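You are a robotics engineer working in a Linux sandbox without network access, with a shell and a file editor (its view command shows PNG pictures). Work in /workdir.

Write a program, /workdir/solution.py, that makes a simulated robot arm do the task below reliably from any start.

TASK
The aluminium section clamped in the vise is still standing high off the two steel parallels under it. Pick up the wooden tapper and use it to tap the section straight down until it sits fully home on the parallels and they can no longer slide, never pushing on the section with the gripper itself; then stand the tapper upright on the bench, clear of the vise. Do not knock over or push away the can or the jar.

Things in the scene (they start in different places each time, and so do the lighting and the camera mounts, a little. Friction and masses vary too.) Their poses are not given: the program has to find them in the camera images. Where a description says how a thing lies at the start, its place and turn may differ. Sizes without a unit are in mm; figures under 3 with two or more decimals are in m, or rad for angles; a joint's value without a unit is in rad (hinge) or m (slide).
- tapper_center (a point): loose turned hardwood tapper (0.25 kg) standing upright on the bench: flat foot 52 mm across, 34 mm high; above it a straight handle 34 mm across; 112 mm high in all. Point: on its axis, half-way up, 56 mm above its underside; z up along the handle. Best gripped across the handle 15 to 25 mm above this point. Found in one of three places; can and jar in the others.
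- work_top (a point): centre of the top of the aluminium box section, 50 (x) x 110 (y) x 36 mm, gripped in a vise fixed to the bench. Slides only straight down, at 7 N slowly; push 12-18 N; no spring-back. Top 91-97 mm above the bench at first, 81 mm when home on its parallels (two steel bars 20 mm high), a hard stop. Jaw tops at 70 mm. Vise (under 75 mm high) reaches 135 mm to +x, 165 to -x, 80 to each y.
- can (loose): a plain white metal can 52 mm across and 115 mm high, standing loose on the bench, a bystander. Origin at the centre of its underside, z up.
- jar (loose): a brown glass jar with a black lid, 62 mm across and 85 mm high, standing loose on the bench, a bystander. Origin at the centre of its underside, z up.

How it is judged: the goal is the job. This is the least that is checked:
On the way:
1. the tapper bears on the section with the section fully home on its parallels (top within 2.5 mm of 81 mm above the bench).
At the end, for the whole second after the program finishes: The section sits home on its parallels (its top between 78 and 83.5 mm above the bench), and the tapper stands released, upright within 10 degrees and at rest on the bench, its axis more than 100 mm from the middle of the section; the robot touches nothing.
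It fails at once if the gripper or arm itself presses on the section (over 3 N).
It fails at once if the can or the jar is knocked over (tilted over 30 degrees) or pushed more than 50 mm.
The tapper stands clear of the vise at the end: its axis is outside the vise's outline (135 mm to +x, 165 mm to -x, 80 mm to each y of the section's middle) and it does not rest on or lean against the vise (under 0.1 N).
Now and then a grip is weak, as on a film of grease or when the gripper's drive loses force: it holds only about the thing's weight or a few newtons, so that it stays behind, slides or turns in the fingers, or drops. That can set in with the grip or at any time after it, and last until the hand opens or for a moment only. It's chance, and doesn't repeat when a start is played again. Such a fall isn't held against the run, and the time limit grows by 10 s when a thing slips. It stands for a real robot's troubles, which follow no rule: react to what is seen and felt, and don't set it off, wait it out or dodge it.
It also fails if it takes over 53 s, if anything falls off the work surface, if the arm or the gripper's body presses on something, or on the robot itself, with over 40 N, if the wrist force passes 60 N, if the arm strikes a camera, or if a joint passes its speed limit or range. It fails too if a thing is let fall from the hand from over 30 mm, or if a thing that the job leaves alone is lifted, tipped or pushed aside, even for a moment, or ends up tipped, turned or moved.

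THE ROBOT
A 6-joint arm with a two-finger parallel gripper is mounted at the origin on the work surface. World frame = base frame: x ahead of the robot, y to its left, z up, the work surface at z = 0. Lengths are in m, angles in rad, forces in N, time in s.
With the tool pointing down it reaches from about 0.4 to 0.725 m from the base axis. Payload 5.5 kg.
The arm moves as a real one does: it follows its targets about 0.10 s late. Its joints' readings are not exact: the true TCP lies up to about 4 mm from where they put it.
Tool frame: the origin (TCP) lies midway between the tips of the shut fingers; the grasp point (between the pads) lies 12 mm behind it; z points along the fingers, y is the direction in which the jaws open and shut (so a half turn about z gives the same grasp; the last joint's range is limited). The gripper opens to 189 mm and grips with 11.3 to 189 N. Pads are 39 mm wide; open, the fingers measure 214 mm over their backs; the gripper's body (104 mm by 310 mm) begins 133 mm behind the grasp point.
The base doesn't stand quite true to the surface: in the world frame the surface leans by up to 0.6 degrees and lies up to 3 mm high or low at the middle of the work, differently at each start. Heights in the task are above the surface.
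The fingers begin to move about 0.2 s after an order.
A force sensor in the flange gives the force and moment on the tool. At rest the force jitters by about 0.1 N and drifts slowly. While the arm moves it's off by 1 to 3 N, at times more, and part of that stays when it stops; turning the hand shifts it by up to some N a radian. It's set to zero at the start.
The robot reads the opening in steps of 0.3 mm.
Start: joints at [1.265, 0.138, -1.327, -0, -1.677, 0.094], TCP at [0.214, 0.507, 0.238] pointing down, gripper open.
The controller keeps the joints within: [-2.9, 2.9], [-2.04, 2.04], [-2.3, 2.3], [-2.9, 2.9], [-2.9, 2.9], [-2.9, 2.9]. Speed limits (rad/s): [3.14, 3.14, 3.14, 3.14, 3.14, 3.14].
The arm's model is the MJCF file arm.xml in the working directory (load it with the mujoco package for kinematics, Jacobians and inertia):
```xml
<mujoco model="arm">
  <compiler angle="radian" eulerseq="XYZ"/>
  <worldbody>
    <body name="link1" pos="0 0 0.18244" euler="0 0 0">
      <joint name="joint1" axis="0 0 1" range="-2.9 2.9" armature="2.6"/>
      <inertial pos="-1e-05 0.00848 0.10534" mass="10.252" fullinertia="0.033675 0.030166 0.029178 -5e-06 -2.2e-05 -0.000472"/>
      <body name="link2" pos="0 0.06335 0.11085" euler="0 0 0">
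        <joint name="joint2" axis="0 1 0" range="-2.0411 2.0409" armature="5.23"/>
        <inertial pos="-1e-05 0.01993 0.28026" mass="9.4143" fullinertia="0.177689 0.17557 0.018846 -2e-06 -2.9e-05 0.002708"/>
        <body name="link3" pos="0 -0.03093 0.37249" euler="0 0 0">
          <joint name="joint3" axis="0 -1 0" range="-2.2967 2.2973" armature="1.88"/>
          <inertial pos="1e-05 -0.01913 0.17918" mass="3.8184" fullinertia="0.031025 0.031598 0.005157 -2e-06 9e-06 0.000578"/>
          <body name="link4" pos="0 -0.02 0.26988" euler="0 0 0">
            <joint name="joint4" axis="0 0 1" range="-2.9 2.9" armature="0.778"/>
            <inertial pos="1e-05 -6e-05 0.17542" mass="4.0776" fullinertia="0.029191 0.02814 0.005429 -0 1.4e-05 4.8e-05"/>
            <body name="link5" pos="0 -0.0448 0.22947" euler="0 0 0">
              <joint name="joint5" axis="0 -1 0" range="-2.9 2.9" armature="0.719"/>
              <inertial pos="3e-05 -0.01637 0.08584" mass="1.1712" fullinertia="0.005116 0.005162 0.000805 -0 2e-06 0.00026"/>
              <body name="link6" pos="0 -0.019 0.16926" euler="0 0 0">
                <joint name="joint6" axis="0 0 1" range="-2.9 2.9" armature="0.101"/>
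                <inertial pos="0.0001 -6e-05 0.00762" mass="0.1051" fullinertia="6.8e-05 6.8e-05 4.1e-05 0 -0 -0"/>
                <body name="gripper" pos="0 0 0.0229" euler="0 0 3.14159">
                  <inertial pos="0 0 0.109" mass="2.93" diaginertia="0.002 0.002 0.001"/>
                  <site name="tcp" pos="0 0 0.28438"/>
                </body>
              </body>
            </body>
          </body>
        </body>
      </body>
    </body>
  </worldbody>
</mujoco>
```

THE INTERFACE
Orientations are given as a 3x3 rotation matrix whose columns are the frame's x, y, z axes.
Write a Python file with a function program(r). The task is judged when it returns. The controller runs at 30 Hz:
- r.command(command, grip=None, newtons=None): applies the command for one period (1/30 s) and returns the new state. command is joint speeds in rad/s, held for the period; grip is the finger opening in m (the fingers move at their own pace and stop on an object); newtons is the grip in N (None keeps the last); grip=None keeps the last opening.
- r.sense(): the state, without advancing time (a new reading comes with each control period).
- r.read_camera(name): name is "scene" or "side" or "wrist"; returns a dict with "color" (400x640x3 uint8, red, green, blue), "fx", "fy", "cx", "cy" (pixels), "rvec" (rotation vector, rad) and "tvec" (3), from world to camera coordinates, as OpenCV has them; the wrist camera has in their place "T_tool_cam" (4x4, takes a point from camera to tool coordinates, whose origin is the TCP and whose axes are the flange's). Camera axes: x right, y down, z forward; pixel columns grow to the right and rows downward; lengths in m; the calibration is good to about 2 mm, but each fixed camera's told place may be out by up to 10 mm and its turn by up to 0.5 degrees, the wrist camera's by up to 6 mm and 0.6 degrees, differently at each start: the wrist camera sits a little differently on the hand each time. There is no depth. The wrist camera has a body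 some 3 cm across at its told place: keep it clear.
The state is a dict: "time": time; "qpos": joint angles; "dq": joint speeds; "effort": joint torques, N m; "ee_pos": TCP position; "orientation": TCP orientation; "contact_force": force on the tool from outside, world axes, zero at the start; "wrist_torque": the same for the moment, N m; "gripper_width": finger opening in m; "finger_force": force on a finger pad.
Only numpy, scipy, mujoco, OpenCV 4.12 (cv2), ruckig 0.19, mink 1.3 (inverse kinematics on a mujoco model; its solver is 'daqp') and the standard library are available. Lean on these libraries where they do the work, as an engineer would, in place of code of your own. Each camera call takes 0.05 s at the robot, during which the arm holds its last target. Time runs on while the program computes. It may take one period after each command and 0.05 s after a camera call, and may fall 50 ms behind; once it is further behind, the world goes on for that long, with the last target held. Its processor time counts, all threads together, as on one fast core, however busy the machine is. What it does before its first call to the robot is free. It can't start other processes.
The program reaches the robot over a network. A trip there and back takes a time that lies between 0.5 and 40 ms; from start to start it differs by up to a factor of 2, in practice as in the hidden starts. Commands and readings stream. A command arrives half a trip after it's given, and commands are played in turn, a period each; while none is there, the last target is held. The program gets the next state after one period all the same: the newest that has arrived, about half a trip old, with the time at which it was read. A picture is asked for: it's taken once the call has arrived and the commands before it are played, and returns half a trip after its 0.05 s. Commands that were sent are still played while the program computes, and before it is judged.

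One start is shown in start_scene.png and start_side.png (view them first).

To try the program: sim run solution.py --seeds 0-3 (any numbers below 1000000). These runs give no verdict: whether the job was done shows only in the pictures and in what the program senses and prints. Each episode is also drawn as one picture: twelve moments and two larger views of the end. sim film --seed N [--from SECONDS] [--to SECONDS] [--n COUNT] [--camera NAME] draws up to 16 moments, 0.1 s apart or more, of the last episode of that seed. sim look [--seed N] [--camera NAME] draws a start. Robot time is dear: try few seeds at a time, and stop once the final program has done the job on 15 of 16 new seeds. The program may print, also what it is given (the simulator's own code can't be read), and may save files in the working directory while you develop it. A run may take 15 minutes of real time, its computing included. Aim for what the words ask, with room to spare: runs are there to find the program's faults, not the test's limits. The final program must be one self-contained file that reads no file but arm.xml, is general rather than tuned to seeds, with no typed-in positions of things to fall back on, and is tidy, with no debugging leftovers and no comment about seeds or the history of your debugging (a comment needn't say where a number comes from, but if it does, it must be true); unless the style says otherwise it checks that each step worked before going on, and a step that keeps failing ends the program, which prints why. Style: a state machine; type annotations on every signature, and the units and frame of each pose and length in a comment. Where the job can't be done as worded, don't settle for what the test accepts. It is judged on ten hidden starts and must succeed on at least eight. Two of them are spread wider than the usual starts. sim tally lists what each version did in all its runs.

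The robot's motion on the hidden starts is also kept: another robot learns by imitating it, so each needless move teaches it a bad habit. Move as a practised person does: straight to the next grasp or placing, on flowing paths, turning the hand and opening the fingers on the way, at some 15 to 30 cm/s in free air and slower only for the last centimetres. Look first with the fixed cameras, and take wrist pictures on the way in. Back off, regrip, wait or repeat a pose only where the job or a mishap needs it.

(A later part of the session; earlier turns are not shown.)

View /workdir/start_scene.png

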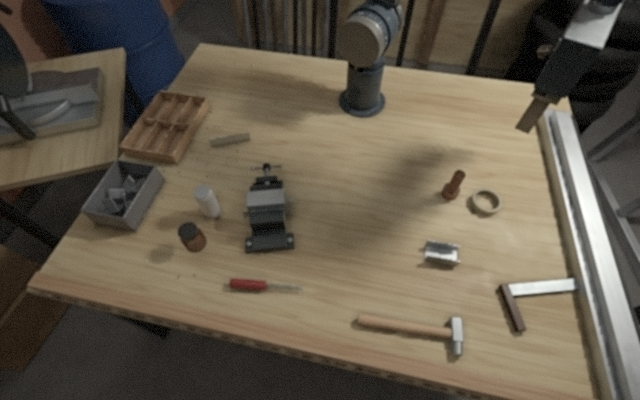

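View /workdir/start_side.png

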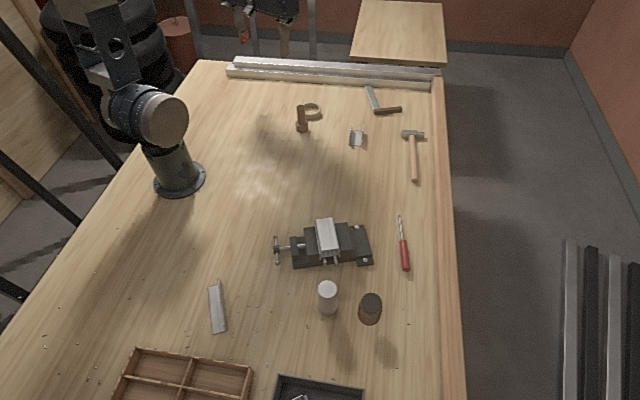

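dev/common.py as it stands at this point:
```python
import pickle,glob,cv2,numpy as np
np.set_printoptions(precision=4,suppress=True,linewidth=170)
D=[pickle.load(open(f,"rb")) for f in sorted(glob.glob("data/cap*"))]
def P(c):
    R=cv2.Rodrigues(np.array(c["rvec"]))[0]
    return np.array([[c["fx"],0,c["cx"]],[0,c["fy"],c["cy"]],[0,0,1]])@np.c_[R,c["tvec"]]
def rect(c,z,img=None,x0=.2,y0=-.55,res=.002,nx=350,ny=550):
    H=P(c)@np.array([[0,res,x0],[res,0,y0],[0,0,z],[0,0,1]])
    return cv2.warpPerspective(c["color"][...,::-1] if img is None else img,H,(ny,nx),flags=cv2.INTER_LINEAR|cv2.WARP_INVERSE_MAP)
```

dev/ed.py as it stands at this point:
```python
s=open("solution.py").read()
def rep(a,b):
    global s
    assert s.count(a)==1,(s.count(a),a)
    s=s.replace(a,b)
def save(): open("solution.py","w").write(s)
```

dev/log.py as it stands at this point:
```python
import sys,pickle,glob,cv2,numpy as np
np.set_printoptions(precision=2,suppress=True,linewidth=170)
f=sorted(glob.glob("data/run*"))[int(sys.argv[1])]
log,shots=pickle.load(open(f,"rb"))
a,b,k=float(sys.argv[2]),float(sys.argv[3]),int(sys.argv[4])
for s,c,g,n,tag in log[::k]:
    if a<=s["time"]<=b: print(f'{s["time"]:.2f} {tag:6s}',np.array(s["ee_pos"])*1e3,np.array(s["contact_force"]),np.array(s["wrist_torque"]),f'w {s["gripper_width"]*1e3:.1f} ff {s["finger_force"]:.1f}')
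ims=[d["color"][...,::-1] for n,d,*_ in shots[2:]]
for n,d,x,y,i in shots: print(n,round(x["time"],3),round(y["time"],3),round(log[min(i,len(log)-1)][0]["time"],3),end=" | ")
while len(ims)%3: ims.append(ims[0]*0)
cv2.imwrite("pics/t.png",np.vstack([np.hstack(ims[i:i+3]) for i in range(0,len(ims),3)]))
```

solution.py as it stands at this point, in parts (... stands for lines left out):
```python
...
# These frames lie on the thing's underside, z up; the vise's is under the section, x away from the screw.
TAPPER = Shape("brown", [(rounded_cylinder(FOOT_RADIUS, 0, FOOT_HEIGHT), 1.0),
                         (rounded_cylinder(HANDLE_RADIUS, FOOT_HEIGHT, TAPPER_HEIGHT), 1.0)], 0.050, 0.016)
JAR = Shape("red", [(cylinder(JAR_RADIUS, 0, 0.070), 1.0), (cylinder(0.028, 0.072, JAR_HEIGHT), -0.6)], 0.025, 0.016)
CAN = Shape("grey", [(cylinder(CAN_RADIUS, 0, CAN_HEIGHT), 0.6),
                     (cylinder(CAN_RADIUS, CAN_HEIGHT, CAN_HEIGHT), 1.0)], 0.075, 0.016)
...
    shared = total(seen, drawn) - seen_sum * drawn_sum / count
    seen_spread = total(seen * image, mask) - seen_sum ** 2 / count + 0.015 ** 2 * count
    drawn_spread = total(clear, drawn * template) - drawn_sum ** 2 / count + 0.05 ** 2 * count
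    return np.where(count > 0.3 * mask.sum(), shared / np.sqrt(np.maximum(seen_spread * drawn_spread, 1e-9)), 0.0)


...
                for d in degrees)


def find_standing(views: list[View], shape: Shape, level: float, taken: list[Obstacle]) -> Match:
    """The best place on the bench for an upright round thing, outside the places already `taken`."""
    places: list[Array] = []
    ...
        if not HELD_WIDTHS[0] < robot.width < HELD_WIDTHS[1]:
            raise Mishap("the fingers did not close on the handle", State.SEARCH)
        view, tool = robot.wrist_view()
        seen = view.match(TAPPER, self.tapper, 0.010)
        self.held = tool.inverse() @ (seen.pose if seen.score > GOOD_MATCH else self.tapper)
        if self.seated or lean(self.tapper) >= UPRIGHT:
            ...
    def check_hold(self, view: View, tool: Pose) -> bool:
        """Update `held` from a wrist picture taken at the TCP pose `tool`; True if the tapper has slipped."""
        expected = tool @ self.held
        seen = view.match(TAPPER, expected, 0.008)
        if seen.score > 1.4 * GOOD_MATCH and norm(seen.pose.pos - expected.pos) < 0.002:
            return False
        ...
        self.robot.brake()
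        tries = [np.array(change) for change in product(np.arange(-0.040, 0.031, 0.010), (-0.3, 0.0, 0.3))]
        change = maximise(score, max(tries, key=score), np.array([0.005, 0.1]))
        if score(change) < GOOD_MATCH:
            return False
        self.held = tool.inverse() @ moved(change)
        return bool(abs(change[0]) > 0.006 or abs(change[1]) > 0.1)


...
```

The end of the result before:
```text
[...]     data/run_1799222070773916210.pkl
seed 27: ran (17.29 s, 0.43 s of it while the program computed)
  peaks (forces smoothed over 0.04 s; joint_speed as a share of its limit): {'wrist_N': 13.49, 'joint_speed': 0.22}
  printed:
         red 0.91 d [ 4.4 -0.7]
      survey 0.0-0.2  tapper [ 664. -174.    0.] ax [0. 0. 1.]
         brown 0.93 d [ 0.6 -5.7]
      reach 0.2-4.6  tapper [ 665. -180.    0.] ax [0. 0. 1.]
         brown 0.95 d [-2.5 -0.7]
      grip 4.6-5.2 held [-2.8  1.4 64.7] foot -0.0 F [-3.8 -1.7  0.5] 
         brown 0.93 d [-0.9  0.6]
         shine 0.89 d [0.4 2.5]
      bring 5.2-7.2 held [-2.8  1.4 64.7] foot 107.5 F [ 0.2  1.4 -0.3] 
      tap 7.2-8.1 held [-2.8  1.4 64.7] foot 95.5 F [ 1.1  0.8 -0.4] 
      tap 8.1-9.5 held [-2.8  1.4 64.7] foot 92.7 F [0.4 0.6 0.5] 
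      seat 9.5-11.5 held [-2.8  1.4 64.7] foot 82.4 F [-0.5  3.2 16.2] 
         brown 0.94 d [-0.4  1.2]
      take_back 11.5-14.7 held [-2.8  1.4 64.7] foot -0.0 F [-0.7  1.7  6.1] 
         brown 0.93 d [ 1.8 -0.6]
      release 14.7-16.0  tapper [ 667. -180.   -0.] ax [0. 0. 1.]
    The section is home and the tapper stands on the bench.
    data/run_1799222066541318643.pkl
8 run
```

```bash
cd /workdir; cat > dev/t4.py <<'E'
import sys; sys.path.insert(0,".")
from common import *
from solution import *
class L:
    def __init__(s,d): s.d=d
    def sense(s): return s.d["state"]
    def read_camera(s,n): return s.d[n]
K=Kinematics(); rows=[]
for f in ("034228771354","053792924247","036616484992"):
    log,shots=pickle.load(open(glob.glob(f"data/run*{f}*")[0],"rb"))
    W=[s for s in shots if s[0]=="wrist"]
    rob=Robot(L({"state":W[0][3],"wrist":W[0][1]}),K); rob.calibrate_wrist(); t=[]
    for n,d,a,b,_ in W[1:]:
        if a["gripper_width"]>.04: continue
        rob.link=L({"state":b,"wrist":d}); rob.state=a; v,tool=rob.wrist_view()
        m=v.match(TAPPER,tool@Pose(np.array([-.002,0,.0646]),np.diag([1.,-1,-1])),.008)
        im=cv2.resize(d["color"][...,::-1],None,fx=4,fy=4,interpolation=cv2.INTER_CUBIC)
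        c=cv2.resize(cv2.cvtColor(np.clip((v.cues["brown"]*1200+36)*v.clear,0,255).astype(np.uint8),cv2.COLOR_GRAY2BGR),None,fx=4,fy=4)
        for pts,_ in TAPPER.parts: cv2.polylines(c,[cv2.convexHull(np.round(v.project(m.pose.apply(pts))*4+1.5).astype(np.int32))],True,(0,255,0),1)
        t+= [im[720:1220,1170:1480],c[720:1220,1170:1480]]
    rows.append(np.hstack(t))
cv2.imwrite("pics/t.png",np.vstack(rows))
E
python3 dev/t4.py
```

View /workdir/pics/t.png

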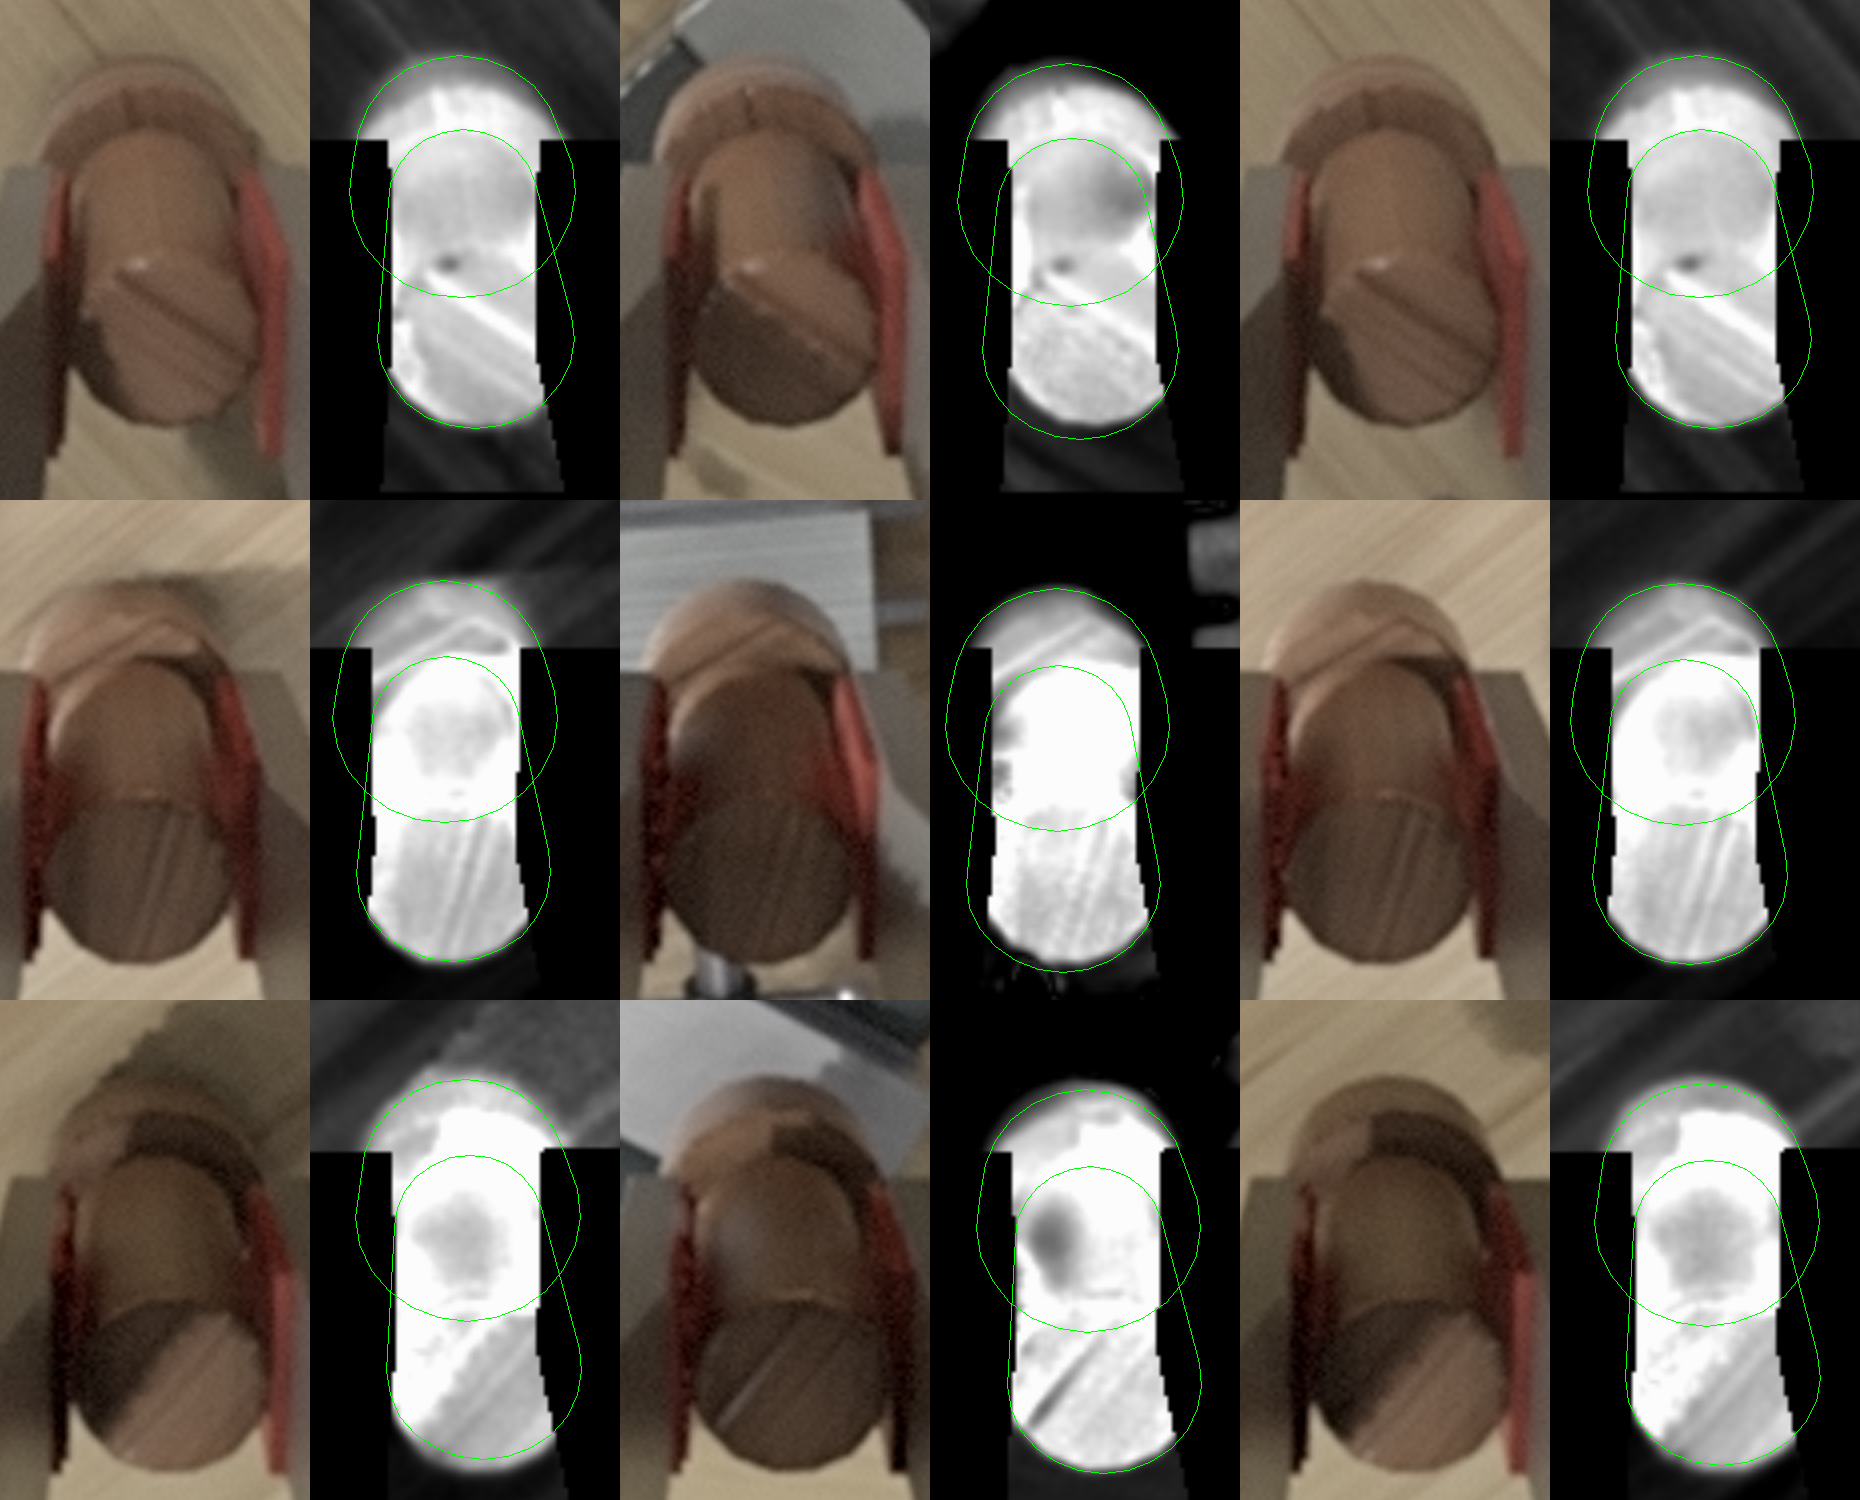

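```bash
cd /workdir; cat > dev/e2.py <<'E'
from ed import *
rep('''JAR = Shape(''','''HANDLE_END = Shape("brown", [(rounded_cylinder(HANDLE_RADIUS, 0.070, TAPPER_HEIGHT), 1.0)], 0.105, 0.008)
JAR = Shape(''')
rep("count > 0.3 * mask.sum()","count > 0.25 * mask.sum()")
rep('''def find_standing(''','''def match_handle_end(view: View, tapper: Pose) -> Match:
    """Match a held tapper by the end of its handle alone: the rim of its foot mirrors whatever is below."""
    view = copy.copy(view)
    view.clear = view.clear.copy()
    view.hide([TAPPER.parts[0][0]], tapper)
    return view.match(HANDLE_END, tapper, 0.008)


def find_standing(''')
rep("seen = view.match(TAPPER, self.tapper, 0.010)","seen = match_handle_end(view, self.tapper)")
rep("seen = view.match(TAPPER, expected, 0.008)","seen = match_handle_end(view, expected)")
rep('''        if score(change) < GOOD_MATCH:''','''        if abs(change[1]) < 0.15:  # rad: too small a turn to tell from the picture
            change = max((np.array([change[0] + slide, 0.0]) for slide in np.arange(-0.008, 0.009, 0.001)), key=score)
        if score(change) < GOOD_MATCH:''')
rep("abs(change[1]) > 0.1)","change[1] != 0.0)")
save()
E
python3 dev/e2.py
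cat > dev/t5.py <<'E'
import sys; sys.path.insert(0,".")
from common import *
from solution import *
class L:
    def __init__(s,d): s.d=d
    def sense(s): return s.d["state"]
    def read_camera(s,n): return s.d[n]
K=Kinematics()
for f in sorted(glob.glob(f"data/run*")):
    log,shots=pickle.load(open(f,"rb"))
    W=[s for s in shots if s[0]=="wrist"]
    rob=Robot(L({"state":W[0][3],"wrist":W[0][1]}),K); rob.calibrate_wrist(); o=[]
    for n,d,a,b,_ in W[1:]:
        if not .03<a["gripper_width"]<.04: continue
        rob.link=L({"state":b,"wrist":d}); rob.state=a; v,tool=rob.wrist_view()
        m=match_handle_end(v,tool@Pose(np.array([-.002,0,.0646]),np.diag([1.,-1,-1])))
        o.append(f"{((tool.inverse()@m.pose).pos[:2]*1e3).round(1)} {m.score:.2f}")
    print(*o,sep=" | ")
E
python3 dev/t5.py
cat > dev/drop.py <<'E'

_cmd=_Rec.command
def _c(s,c,grip=None,newtons=None):
    if not hasattr(s,"k"): s.k=0; s.when=None
    if s.tag==DROP_TAG:
        s.k+=1
        if DROP_AT<=s.k<DROP_AT+DROP_N: grip=DROP_W
    return _cmd(s,c,grip,newtons)
_Rec.command=_c
E
mk(){ (cat solution.py dev/trace.py dev/rec.py; echo "DROP_TAG,DROP_AT,DROP_N,DROP_W=$1"; cat dev/drop.py) > dev/xd.py; }
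mk '"bring",27,8,.05'; sim run dev/xd.py --seeds 30,31
```

```text
[4.3 0.6] 0.97 | [4.3 0.9] 0.97 | [4.3 0.8] 0.96 | [4.3 0.8] 0.96
[-2.4  0.1] 0.97 | [-2.4  0. ] 0.97 | [-2.3  0.1] 0.97
[-4.3  1.2] 0.86 | [-3.4  1.7] 0.91 | [-4.5  1.6] 0.83
[0.1 1.4] 0.94 | [0.7 0.6] 0.96 | [0.2 1.1] 0.95
[-2.9  0.8] 0.96 | [-3.   0.5] 0.97 | [-2.8  0.8] 0.97
[-5.7  1.5] 0.92 | [-5.7  1.2] 0.95 | [-5.7  1.6] 0.93
[-0.3  1.3] 0.95 | [-0.6  1.3] 0.95 | [-0.6  1.5] 0.95 | [-0.8  1.6] 0.95
[-2.3  1.3] 0.92 | [-1.8  0.6] 0.94 | [-2.1  1.1] 0.92
[-4.6 -0. ] 0.95 | [-4.6  0.1] 0.95 | [-4.4  0.2] 0.95
[-2.1  1.6] 0.94 | [-1.8  1.6] 0.96 | [-2.1  1.4] 0.94
[-2.6  0.5] 0.93 | [-1.6  0.3] 0.94 | [-1.6  0.2] 0.93 | [-1.6  0.2] 0.93
seed 30: ran (16.92 s, 3.78 s of it while the program computed)
  peaks (forces smoothed over 0.04 s; joint_speed as a share of its limit): {'wrist_N': 6.71, 'joint_speed': 0.25}
  printed:
         red 0.90 d [-0.1 -2.4]
      survey 0.0-0.2  tapper [ 626. -316.    0.] ax [0. 0. 1.]
         brown 0.95 d [ 2.4 -1.4]
      reach 0.2-5.0  tapper [ 628. -317.    0.] ax [0. 0. 1.]
         brown 0.97 d [-1.9  0.8]
      grip 5.0-5.5 held [-2.7  0.1 64.9] foot -0.0 F [ 2.5 -1.4  1.2] 
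         brown 0.00 d [10.5  6. ]
         shine 0.88 d [-1.1  4.1]
      bring 5.5-7.4  
    7.4 s, BRING: the tapper has left the fingers
      search 7.6-8.8  tapper [ 569. -253.   30.] ax [ 0.99 -0.13 -0.11]
      reach 8.8-8.8  tapper [ 569. -253.   30.] ax [ 0.99 -0.13 -0.11]
    8.8 s, REACH: there is no safe way to pick up the fallen tapper
      search 9.8-10.8  tapper [ 569. -253.   30.] ax [ 0.98 -0.14 -0.11]
      reach 10.8-10.8  tapper [ 569. -253.   30.] ax [ 0.98 -0.14 -0.11]
    10.8 s, REACH: there is no safe way to pick up the fallen tapper
      search 11.8-12.8  tapper [ 569. -253.   30.] ax [ 0.99 -0.13 -0.11]
      reach 12.8-12.8  tapper [ 569. -253.   30.] ax [ 0.99 -0.13 -0.11]
    12.8 s, REACH: there is no safe way to pick up the fallen tapper
      search 13.8-14.8  tapper [ 569. -253.   30.] ax [ 0.98 -0.13 -0.11]
      reach 14.8-14.8  tapper [ 569. -253.   30.] ax [ 0.98 -0.13 -0.11]
    14.8 s, REACH: there is no safe way to pick up the fallen tapper
    Giving up: REACH keeps failing.
    data/run_1799222149570544656.pkl
seed 31: ran (35.96 s, 2.49 s of it while the program computed)
  peaks (forces smoothed over 0.04 s; joint_speed as a share of its limit): {'wrist_N': 15.68, 'joint_speed': 0.6}
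  printed:
         red 0.93 d [6.1 0.5]
      survey 0.0-0.2  tapper [416. 294.   0.] ax [0. 0. 1.]
         brown 0.82 d [12.3  9.3]
      reach 0.2-2.8  tapper [428. 303.   0.] ax [0. 0. 1.]
         brown 0.92 d [-0.7 -1.6]
      grip 2.8-3.4 held [-2.   0.9 64.5] foot -0.0 F [ 0.4 -0.8  1.2] 
      bring 3.4-4.9  
    4.9 s, BRING: the tapper has left the fingers
      search 5.1-6.3  tapper [478. 199.  30.] ax [-0.36  0.93 -0.11]
         brown 0.57 d [ 8.6 11.5]
         brown 0.65 d [ 5.4 11.9]
         brown 0.74 d [ 3.8 11.6]
         brown 0.84 d [ 3.4 10.6]
         brown 0.90 d [3.1 9.9]
         brown 0.90 d [ 2.6 10. ]
         brown 0.83 d [ 2.5 10.3]
         brown 0.73 d [ 2.3 10. ]
         brown 0.64 d [1.  8.3]
      reach 6.3-10.9  tapper [481. 209.  30.] ax [-0.36  0.93 -0.11]
         brown 0.79 d [-1.5  5.4]
      grip 10.9-11.4 held [-56.7   0.3  40.4] foot 29.9 F [-2.8  4.9 -3.4] 
         brown 0.67 d [ -0.9 -11.1]
      take_back 11.4-17.3 held [-66.1   0.3  47.4] foot -3.1 F [-1.4 -2.2  8.1] 
         brown 0.84 d [ 1.7 -9.3]
      release 17.3-18.5  tapper [430. 294.  -0.] ax [0. 0. 1.]
         brown 0.82 d [-2.5  8.9]
      reach 18.5-21.0  tapper [428. 303.  -0.] ax [0. 0. 1.]
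         brown 0.91 d [-0.3 -1.2]
      grip 21.0-21.6 held [-1.5  0.8 64.7] foot -0.0 F [1.4 0.4 3. ] 
         brown 0.92 d [0.2 0.7]
         shine 0.85 d [-0.8 -9.2]
      bring 21.6-24.0 held [-1.5  0.8 64.7] foot 117.3 F [-0.7 -2.1  0.4] 
      tap 24.0-25.4 held [-1.5  0.8 64.7] foot 92.8 F [-2.  -1.4 -0.2] 
      tap 25.4-26.9 held [-1.5  0.8 64.7] foot 89.8 F [-1.7 -1.2  0.3] 
      seat 26.9-28.4 held [-1.5  0.8 64.7] foot 80.9 F [-1.7 -0.  16.2] 
         brown 0.92 d [-0.5 -0.5]
      take_back 28.4-33.4 held [-1.5  0.8 64.7] foot 0.2 F [-4.5  0.3  8.5] 
         brown 0.83 d [ 0.  -0.2]
      release 33.4-34.6  tapper [428. 303.   0.] ax [0. 0. 1.]
    The section is home and the tapper stands on the bench.
    data/run_1799222165449917258.pkl
seed 30 drawn, picture: /workdir/pics/film_27_30.png
seed 31 drawn, picture: /workdir/pics/film_27_31.png
2 run
```

View /workdir/pics/film_27_30.png

View /workdir/pics/film_27_31.png

```bash
cd /workdir; python3 dev/log.py -1 9.5 19 4
```

View /workdir/pics/t.png

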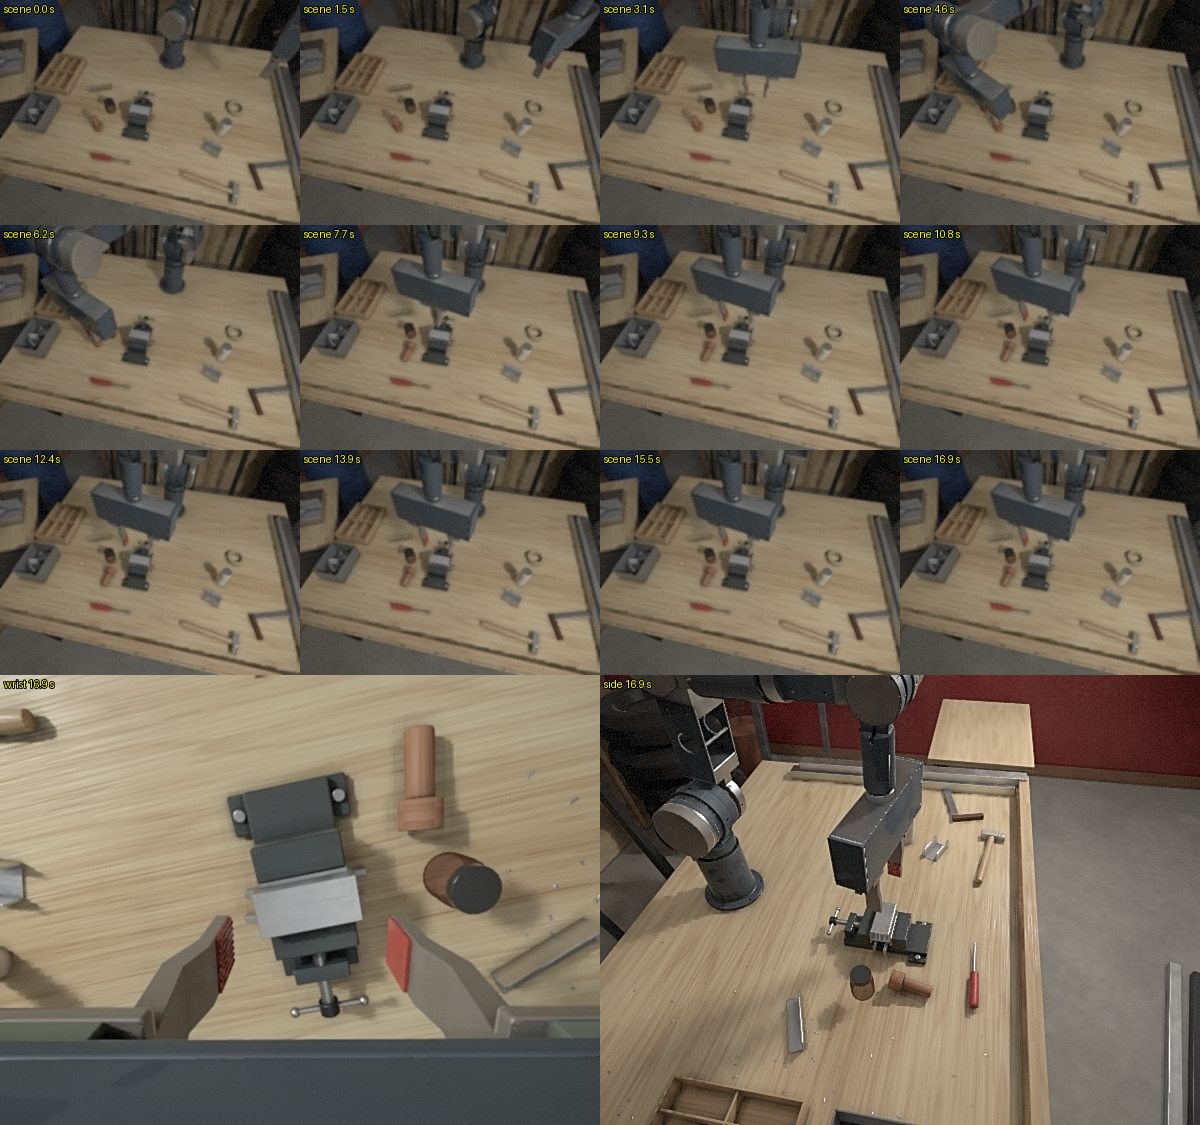

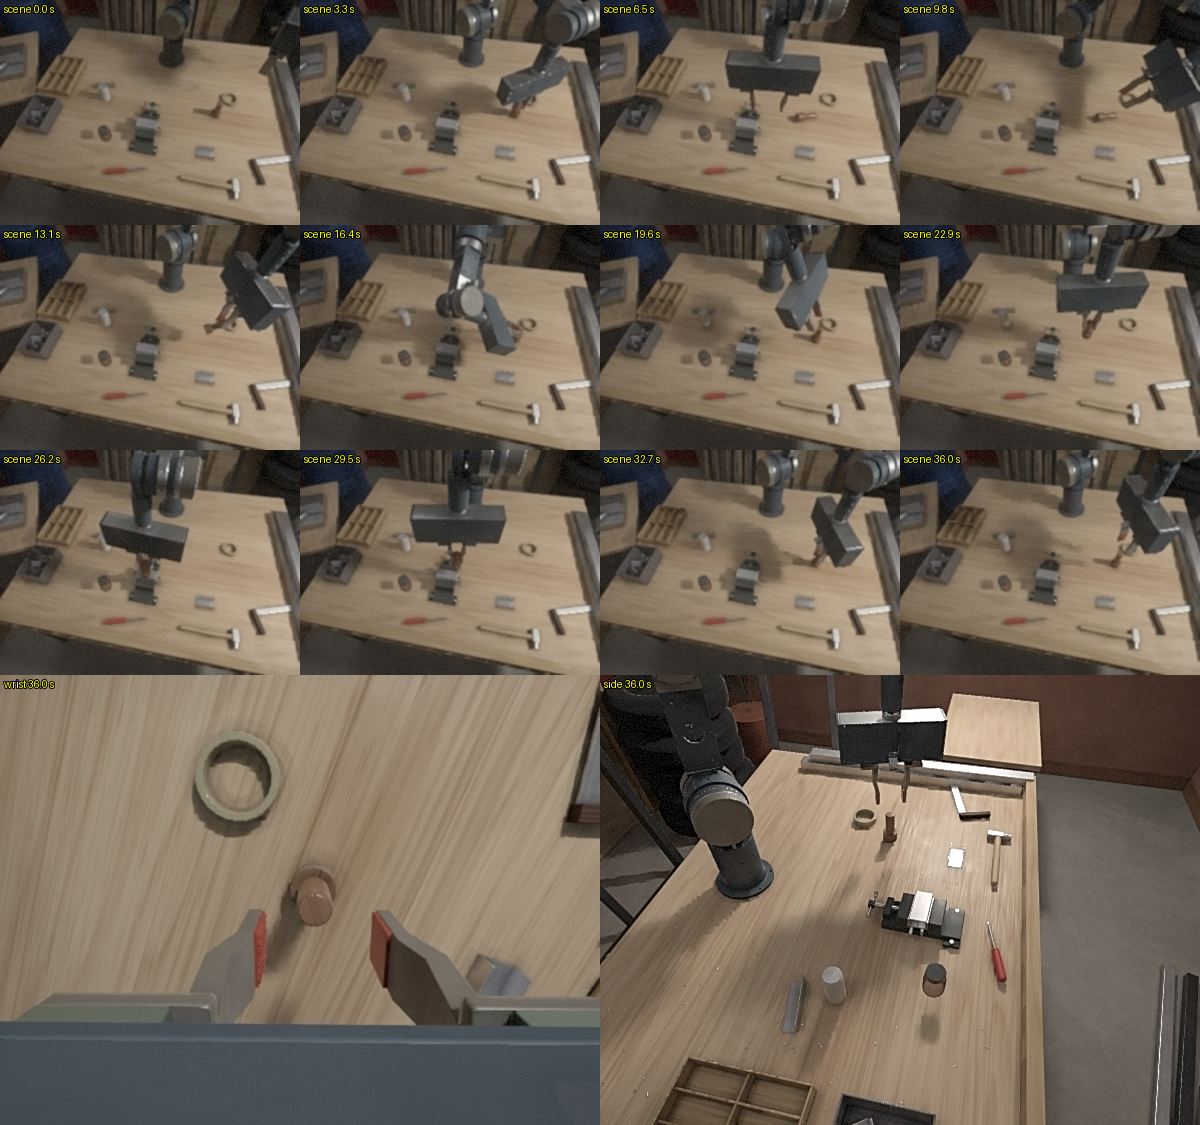

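```text
9.55 reach  [464.28 251.65 183.33] [ 0.69  1.03 -2.08] [2.03 0.13 0.  ] w 76.0 ff 0.0
9.68 reach  [453.97 274.69 178.54] [-1.93  3.35 -0.5 ] [ 2.03  0.3  -0.01] w 76.0 ff 0.0
9.82 reach  [443.76 298.72 164.78] [0.94 2.49 1.47] [2.12 0.41 0.05] w 76.0 ff 0.0
9.95 reach  [434.69 320.98 137.75] [-3.37  2.51 -2.96] [ 2.54  0.84 -0.04] w 76.0 ff 0.0
10.20 reach  [428.32 331.17  96.71] [-3.84  1.79 -5.88] [ 2.56  0.99 -0.06] w 76.0 ff 0.0
10.33 reach  [429.77 327.12  86.1 ] [-4.43  3.13 -2.83] [ 2.47  1.02 -0.1 ] w 76.0 ff 0.0
10.47 reach  [435.82 319.14  70.29] [-1.84  2.08 -0.16] [ 2.33  0.87 -0.02] w 76.0 ff 0.0
10.60 reach  [442.79 309.    54.36] [-2.77  3.7  -2.58] [2.36 0.8  0.03] w 76.0 ff 0.0
10.73 reach  [447.7  294.37  36.64] [-2.48  3.23 -3.72] [ 2.42  0.9  -0.03] w 76.0 ff 0.0
10.87 reach  [452.08 282.47  23.53] [-2.06 -0.22 -5.03] [ 2.4   0.89 -0.02] w 76.0 ff 0.0
11.00 grip   [454.02 278.33  19.51] [-3.06  0.93 -3.31] [ 2.36  0.89 -0.02] w 76.0 ff 0.0
11.13 grip   [454.45 278.58  19.9 ] [-3.04  2.09 -2.44] [ 2.36  0.87 -0.02] w 69.6 ff 0.0
11.27 grip   [454.54 278.76  20.17] [-5.09  0.69 -4.44] [2.55 0.61 0.18] w 33.9 ff 6.8
11.47 take_b [454.56 278.81  20.27] [-2.17  1.26 -3.67] [ 2.5   0.94 -0.02] w 33.1 ff 59.9
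11.61 take_b [454.62 278.96  20.53] [-2.4   1.41 -5.44] [ 2.8   1.11 -0.07] w 33.1 ff 59.9
11.74 take_b [454.6  279.06  26.  ] [-1.4   3.59 -8.66] [3.51 1.21 0.09] w 33.1 ff 59.8
11.88 take_b [452.56 275.88  47.85] [-3.41  0.83 -9.  ] [ 3.35  1.32 -0.09] w 33.1 ff 59.8
12.01 take_b [453.27 276.65  82.83] [-2.43  2.6  -6.47] [ 3.13  1.15 -0.  ] w 33.1 ff 59.8
12.14 take_b [453.49 276.87 119.78] [-3.58  1.94 -5.16] [ 2.99  1.11 -0.  ] w 33.1 ff 59.8
12.28 take_b [453.69 276.97 150.18] [-1.62  2.58 -4.75] [ 2.84  1.07 -0.02] w 33.1 ff 59.9
12.41 take_b [454.02 277.66 166.16] [-2.72  2.98 -4.17] [ 2.88  1.06 -0.  ] w 33.1 ff 59.9
12.54 take_b [455.64 277.52 172.72] [-3.23 -0.01 -7.27] [ 2.74  1.18 -0.16] w 33.1 ff 59.9
12.68 take_b [455.57 281.03 174.27] [-2.89  2.91 -7.29] [3.01 1.1  0.01] w 33.1 ff 59.8
12.81 take_b [453.99 282.71 174.78] [-2.76  1.66 -5.39] [ 2.41  0.91 -0.01] w 33.1 ff 59.8
12.94 take_b [452.08 284.39 175.36] [-4.34  1.24 -3.5 ] [ 1.75  0.68 -0.03] w 33.1 ff 59.8
13.07 take_b [449.84 286.04 175.43] [-2.33  0.25 -3.18] [ 1.15  0.45 -0.01] w 33.1 ff 59.9
13.21 take_b [447.42 287.69 175.25] [-2.37  1.28 -2.77] [ 0.51  0.22 -0.  ] w 33.1 ff 59.9
13.34 take_b [444.86 289.39 174.88] [-1.95  0.09 -4.27] [-0.13 -0.02 -0.04] w 33.1 ff 59.9
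13.47 take_b [442.2  291.18 174.35] [-1.06 -1.06 -3.36] [-0.79 -0.27 -0.03] w 33.1 ff 59.9
13.61 take_b [442.18 294.09 175.43] [-0.19 -0.51  0.12] [-1.32 -0.63 -0.1 ] w 33.1 ff 59.9
13.74 take_b [439.86 295.87 175.13] [-1.46 -1.7  -1.73] [-1.97 -0.62 -0.04] w 33.1 ff 59.9
13.88 take_b [437.44 297.84 168.17] [-0.1  -1.49  0.36] [-2.36 -0.81 -0.03] w 33.1 ff 59.9
14.01 take_b [435.24 299.54 148.4 ] [-2.16 -1.42 -0.92] [-3.11 -1.09 -0.04] w 33.1 ff 59.9
14.21 take_b [432.54 300.66 116.06] [-1.11 -3.98 -9.09] [-4.2  -1.43  0.06] w 33.1 ff 59.9
14.34 take_b [430.92 302.78 110.46] [-0.9  -1.36 -2.29] [-3.54 -1.3  -0.05] w 33.1 ff 59.9
14.76 take_b [427.16 304.62 106.24] [-0.32 -1.26 -2.38] [-3.43 -1.29 -0.07] w 33.1 ff 59.9
14.89 take_b [427.4  304.76 102.81] [-0.64 -2.87 -1.73] [-3.41 -1.25 -0.04] w 33.1 ff 59.9
15.03 take_b [427.46 304.78  95.61] [-0.09 -2.29 -3.52] [-3.61 -1.32 -0.03] w 33.1 ff 59.9
15.16 take_b [427.53 304.66  92.72] [-0.26 -2.88 -3.41] [-3.53 -1.3  -0.03] w 33.1 ff 59.9
15.29 take_b [427.71 304.64  91.82] [-0.42 -2.63 -2.1 ] [-3.5  -1.27 -0.02] w 33.1 ff 59.9
15.43 take_b [427.77 304.65  90.91] [-0.73 -2.57 -2.59] [-3.51 -1.27 -0.03] w 33.1 ff 59.9
15.56 take_b [427.77 304.66  89.96] [-1.1  -1.87 -2.48] [-3.49 -1.26 -0.03] w 33.1 ff 59.9
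15.69 take_b [427.77 304.67  89.01] [-1.44 -2.33 -2.57] [-3.49 -1.26 -0.02] w 33.1 ff 59.9
15.82 take_b [427.8  304.65  88.08] [-1.15 -2.67 -3.04] [-3.5  -1.27 -0.04] w 33.1 ff 59.9
15.96 take_b [427.78 304.67  87.13] [-1.01 -3.05 -2.92] [-3.51 -1.28 -0.03] w 33.1 ff 59.9
16.09 take_b [427.79 304.68  86.21] [-0.57 -2.87 -2.84] [-3.51 -1.29 -0.03] w 33.1 ff 59.9
16.23 take_b [427.79 304.69  85.28] [-0.57 -2.7  -2.84] [-3.49 -1.28 -0.02] w 33.1 ff 59.9
16.36 take_b [427.8  304.67  84.35] [-0.86 -2.3  -2.72] [-3.5  -1.28 -0.05] w 33.1 ff 59.9
16.49 take_b [427.79 304.69  83.42] [-0.85 -2.98 -2.85] [-3.49 -1.28 -0.03] w 33.1 ff 59.9
16.62 take_b [427.79 304.69  82.49] [-0.74 -2.87 -2.42] [-3.52 -1.27 -0.03] w 33.1 ff 59.9
16.76 take_b [427.81 304.69  81.56] [-0.87 -3.23 -2.18] [-3.52 -1.28 -0.03] w 33.1 ff 59.9
16.89 take_b [427.81 304.69  80.62] [-2.08 -3.1  -2.47] [-3.51 -1.27 -0.03] w 33.1 ff 59.9
17.02 take_b [427.8  304.69  79.69] [-2.4  -2.74 -2.83] [-3.5  -1.25 -0.05] w 33.1 ff 59.9
17.16 take_b [427.81 304.68  78.76] [-2.36 -2.79 -2.81] [-3.5  -1.23 -0.04] w 33.1 ff 59.9
17.29 releas [427.66 304.75  78.2 ] [-3.83 -3.1  10.32] [-0.57 -0.01  0.32] w 33.1 ff 59.8
17.43 releas [427.59 304.77  78.13] [-4.82 -3.42 16.32] [0.68 0.67 0.62] w 33.1 ff 59.8
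17.56 releas [427.93 304.7   77.63] [-2.07 -2.53  0.03] [-2.82 -0.96 -0.01] w 47.4 ff 0.0
17.69 releas [427.94 304.69  77.49] [-2.04 -3.07  0.41] [-2.8  -0.97 -0.01] w 73.4 ff 0.0
17.82 releas [428.49 303.65  77.61] [ 0.74 -0.77  0.11] [-2.76 -1.15 -0.22] w 75.7 ff 0.0
17.96 releas [429.8  294.08  86.02] [-5.18 -0.3  -1.78] [-2.8  -0.94  0.02] w 76.0 ff 0.0
18.09 releas [438.84 272.78 103.37] [-2.13 -1.71 -0.16] [-2.78 -0.99 -0.04] w 76.0 ff 0.0
18.23 releas [448.17 249.43 122.1 ] [-0.32 -1.37  0.88] [-2.76 -0.98 -0.04] w 76.0 ff 0.0
18.36 releas [454.58 233.04 134.96] [-1.36 -4.13  1.83] [-2.79 -0.98  0.  ] w 76.0 ff 0.0
18.57 reach  [457.33 226.74 139.88] [-1.06 -1.69  0.66] [-2.76 -0.97 -0.03] w 76.0 ff 0.0
18.70 reach  [457.36 226.46 139.92] [-0.84 -1.14 -1.82] [-2.99 -1.09 -0.06] w 76.0 ff 0.0
18.83 reach  [458.68 225.88 148.5 ] [-0.03 -4.35 -0.38] [-2.98 -1.07 -0.06] w 76.0 ff 0.0
18.97 reach  [458.1  229.16 162.12] [-0.59 -3.35  0.86] [-2.78 -0.84 -0.05] w 76.0 ff 0.0
scene 0.0 0.058 0.7 | side 0.058 0.133 0.7 | wrist 0.133 0.2 0.7 | wrist 2.067 2.142 2.175 | wrist 3.342 3.408 3.442 | scene 6.042 6.117 7.983 | side 6.117 6.183 7.983 | wrist 6.183 6.258 7.983 | wrist 10.05 10.117 10.2 | wrist 11.367 11.442 11.475 | wrist 14.108 14.175 14.208 | wrist 18.458 18.533 18.567 | wrist 20.267 20.333 20.367 | wrist 21.533 21.608 21.642 | wrist 23.542 23.608 23.642 | wrist 31.075 31.15 31.183 | wrist 34.583 34.65 34.583 |
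```

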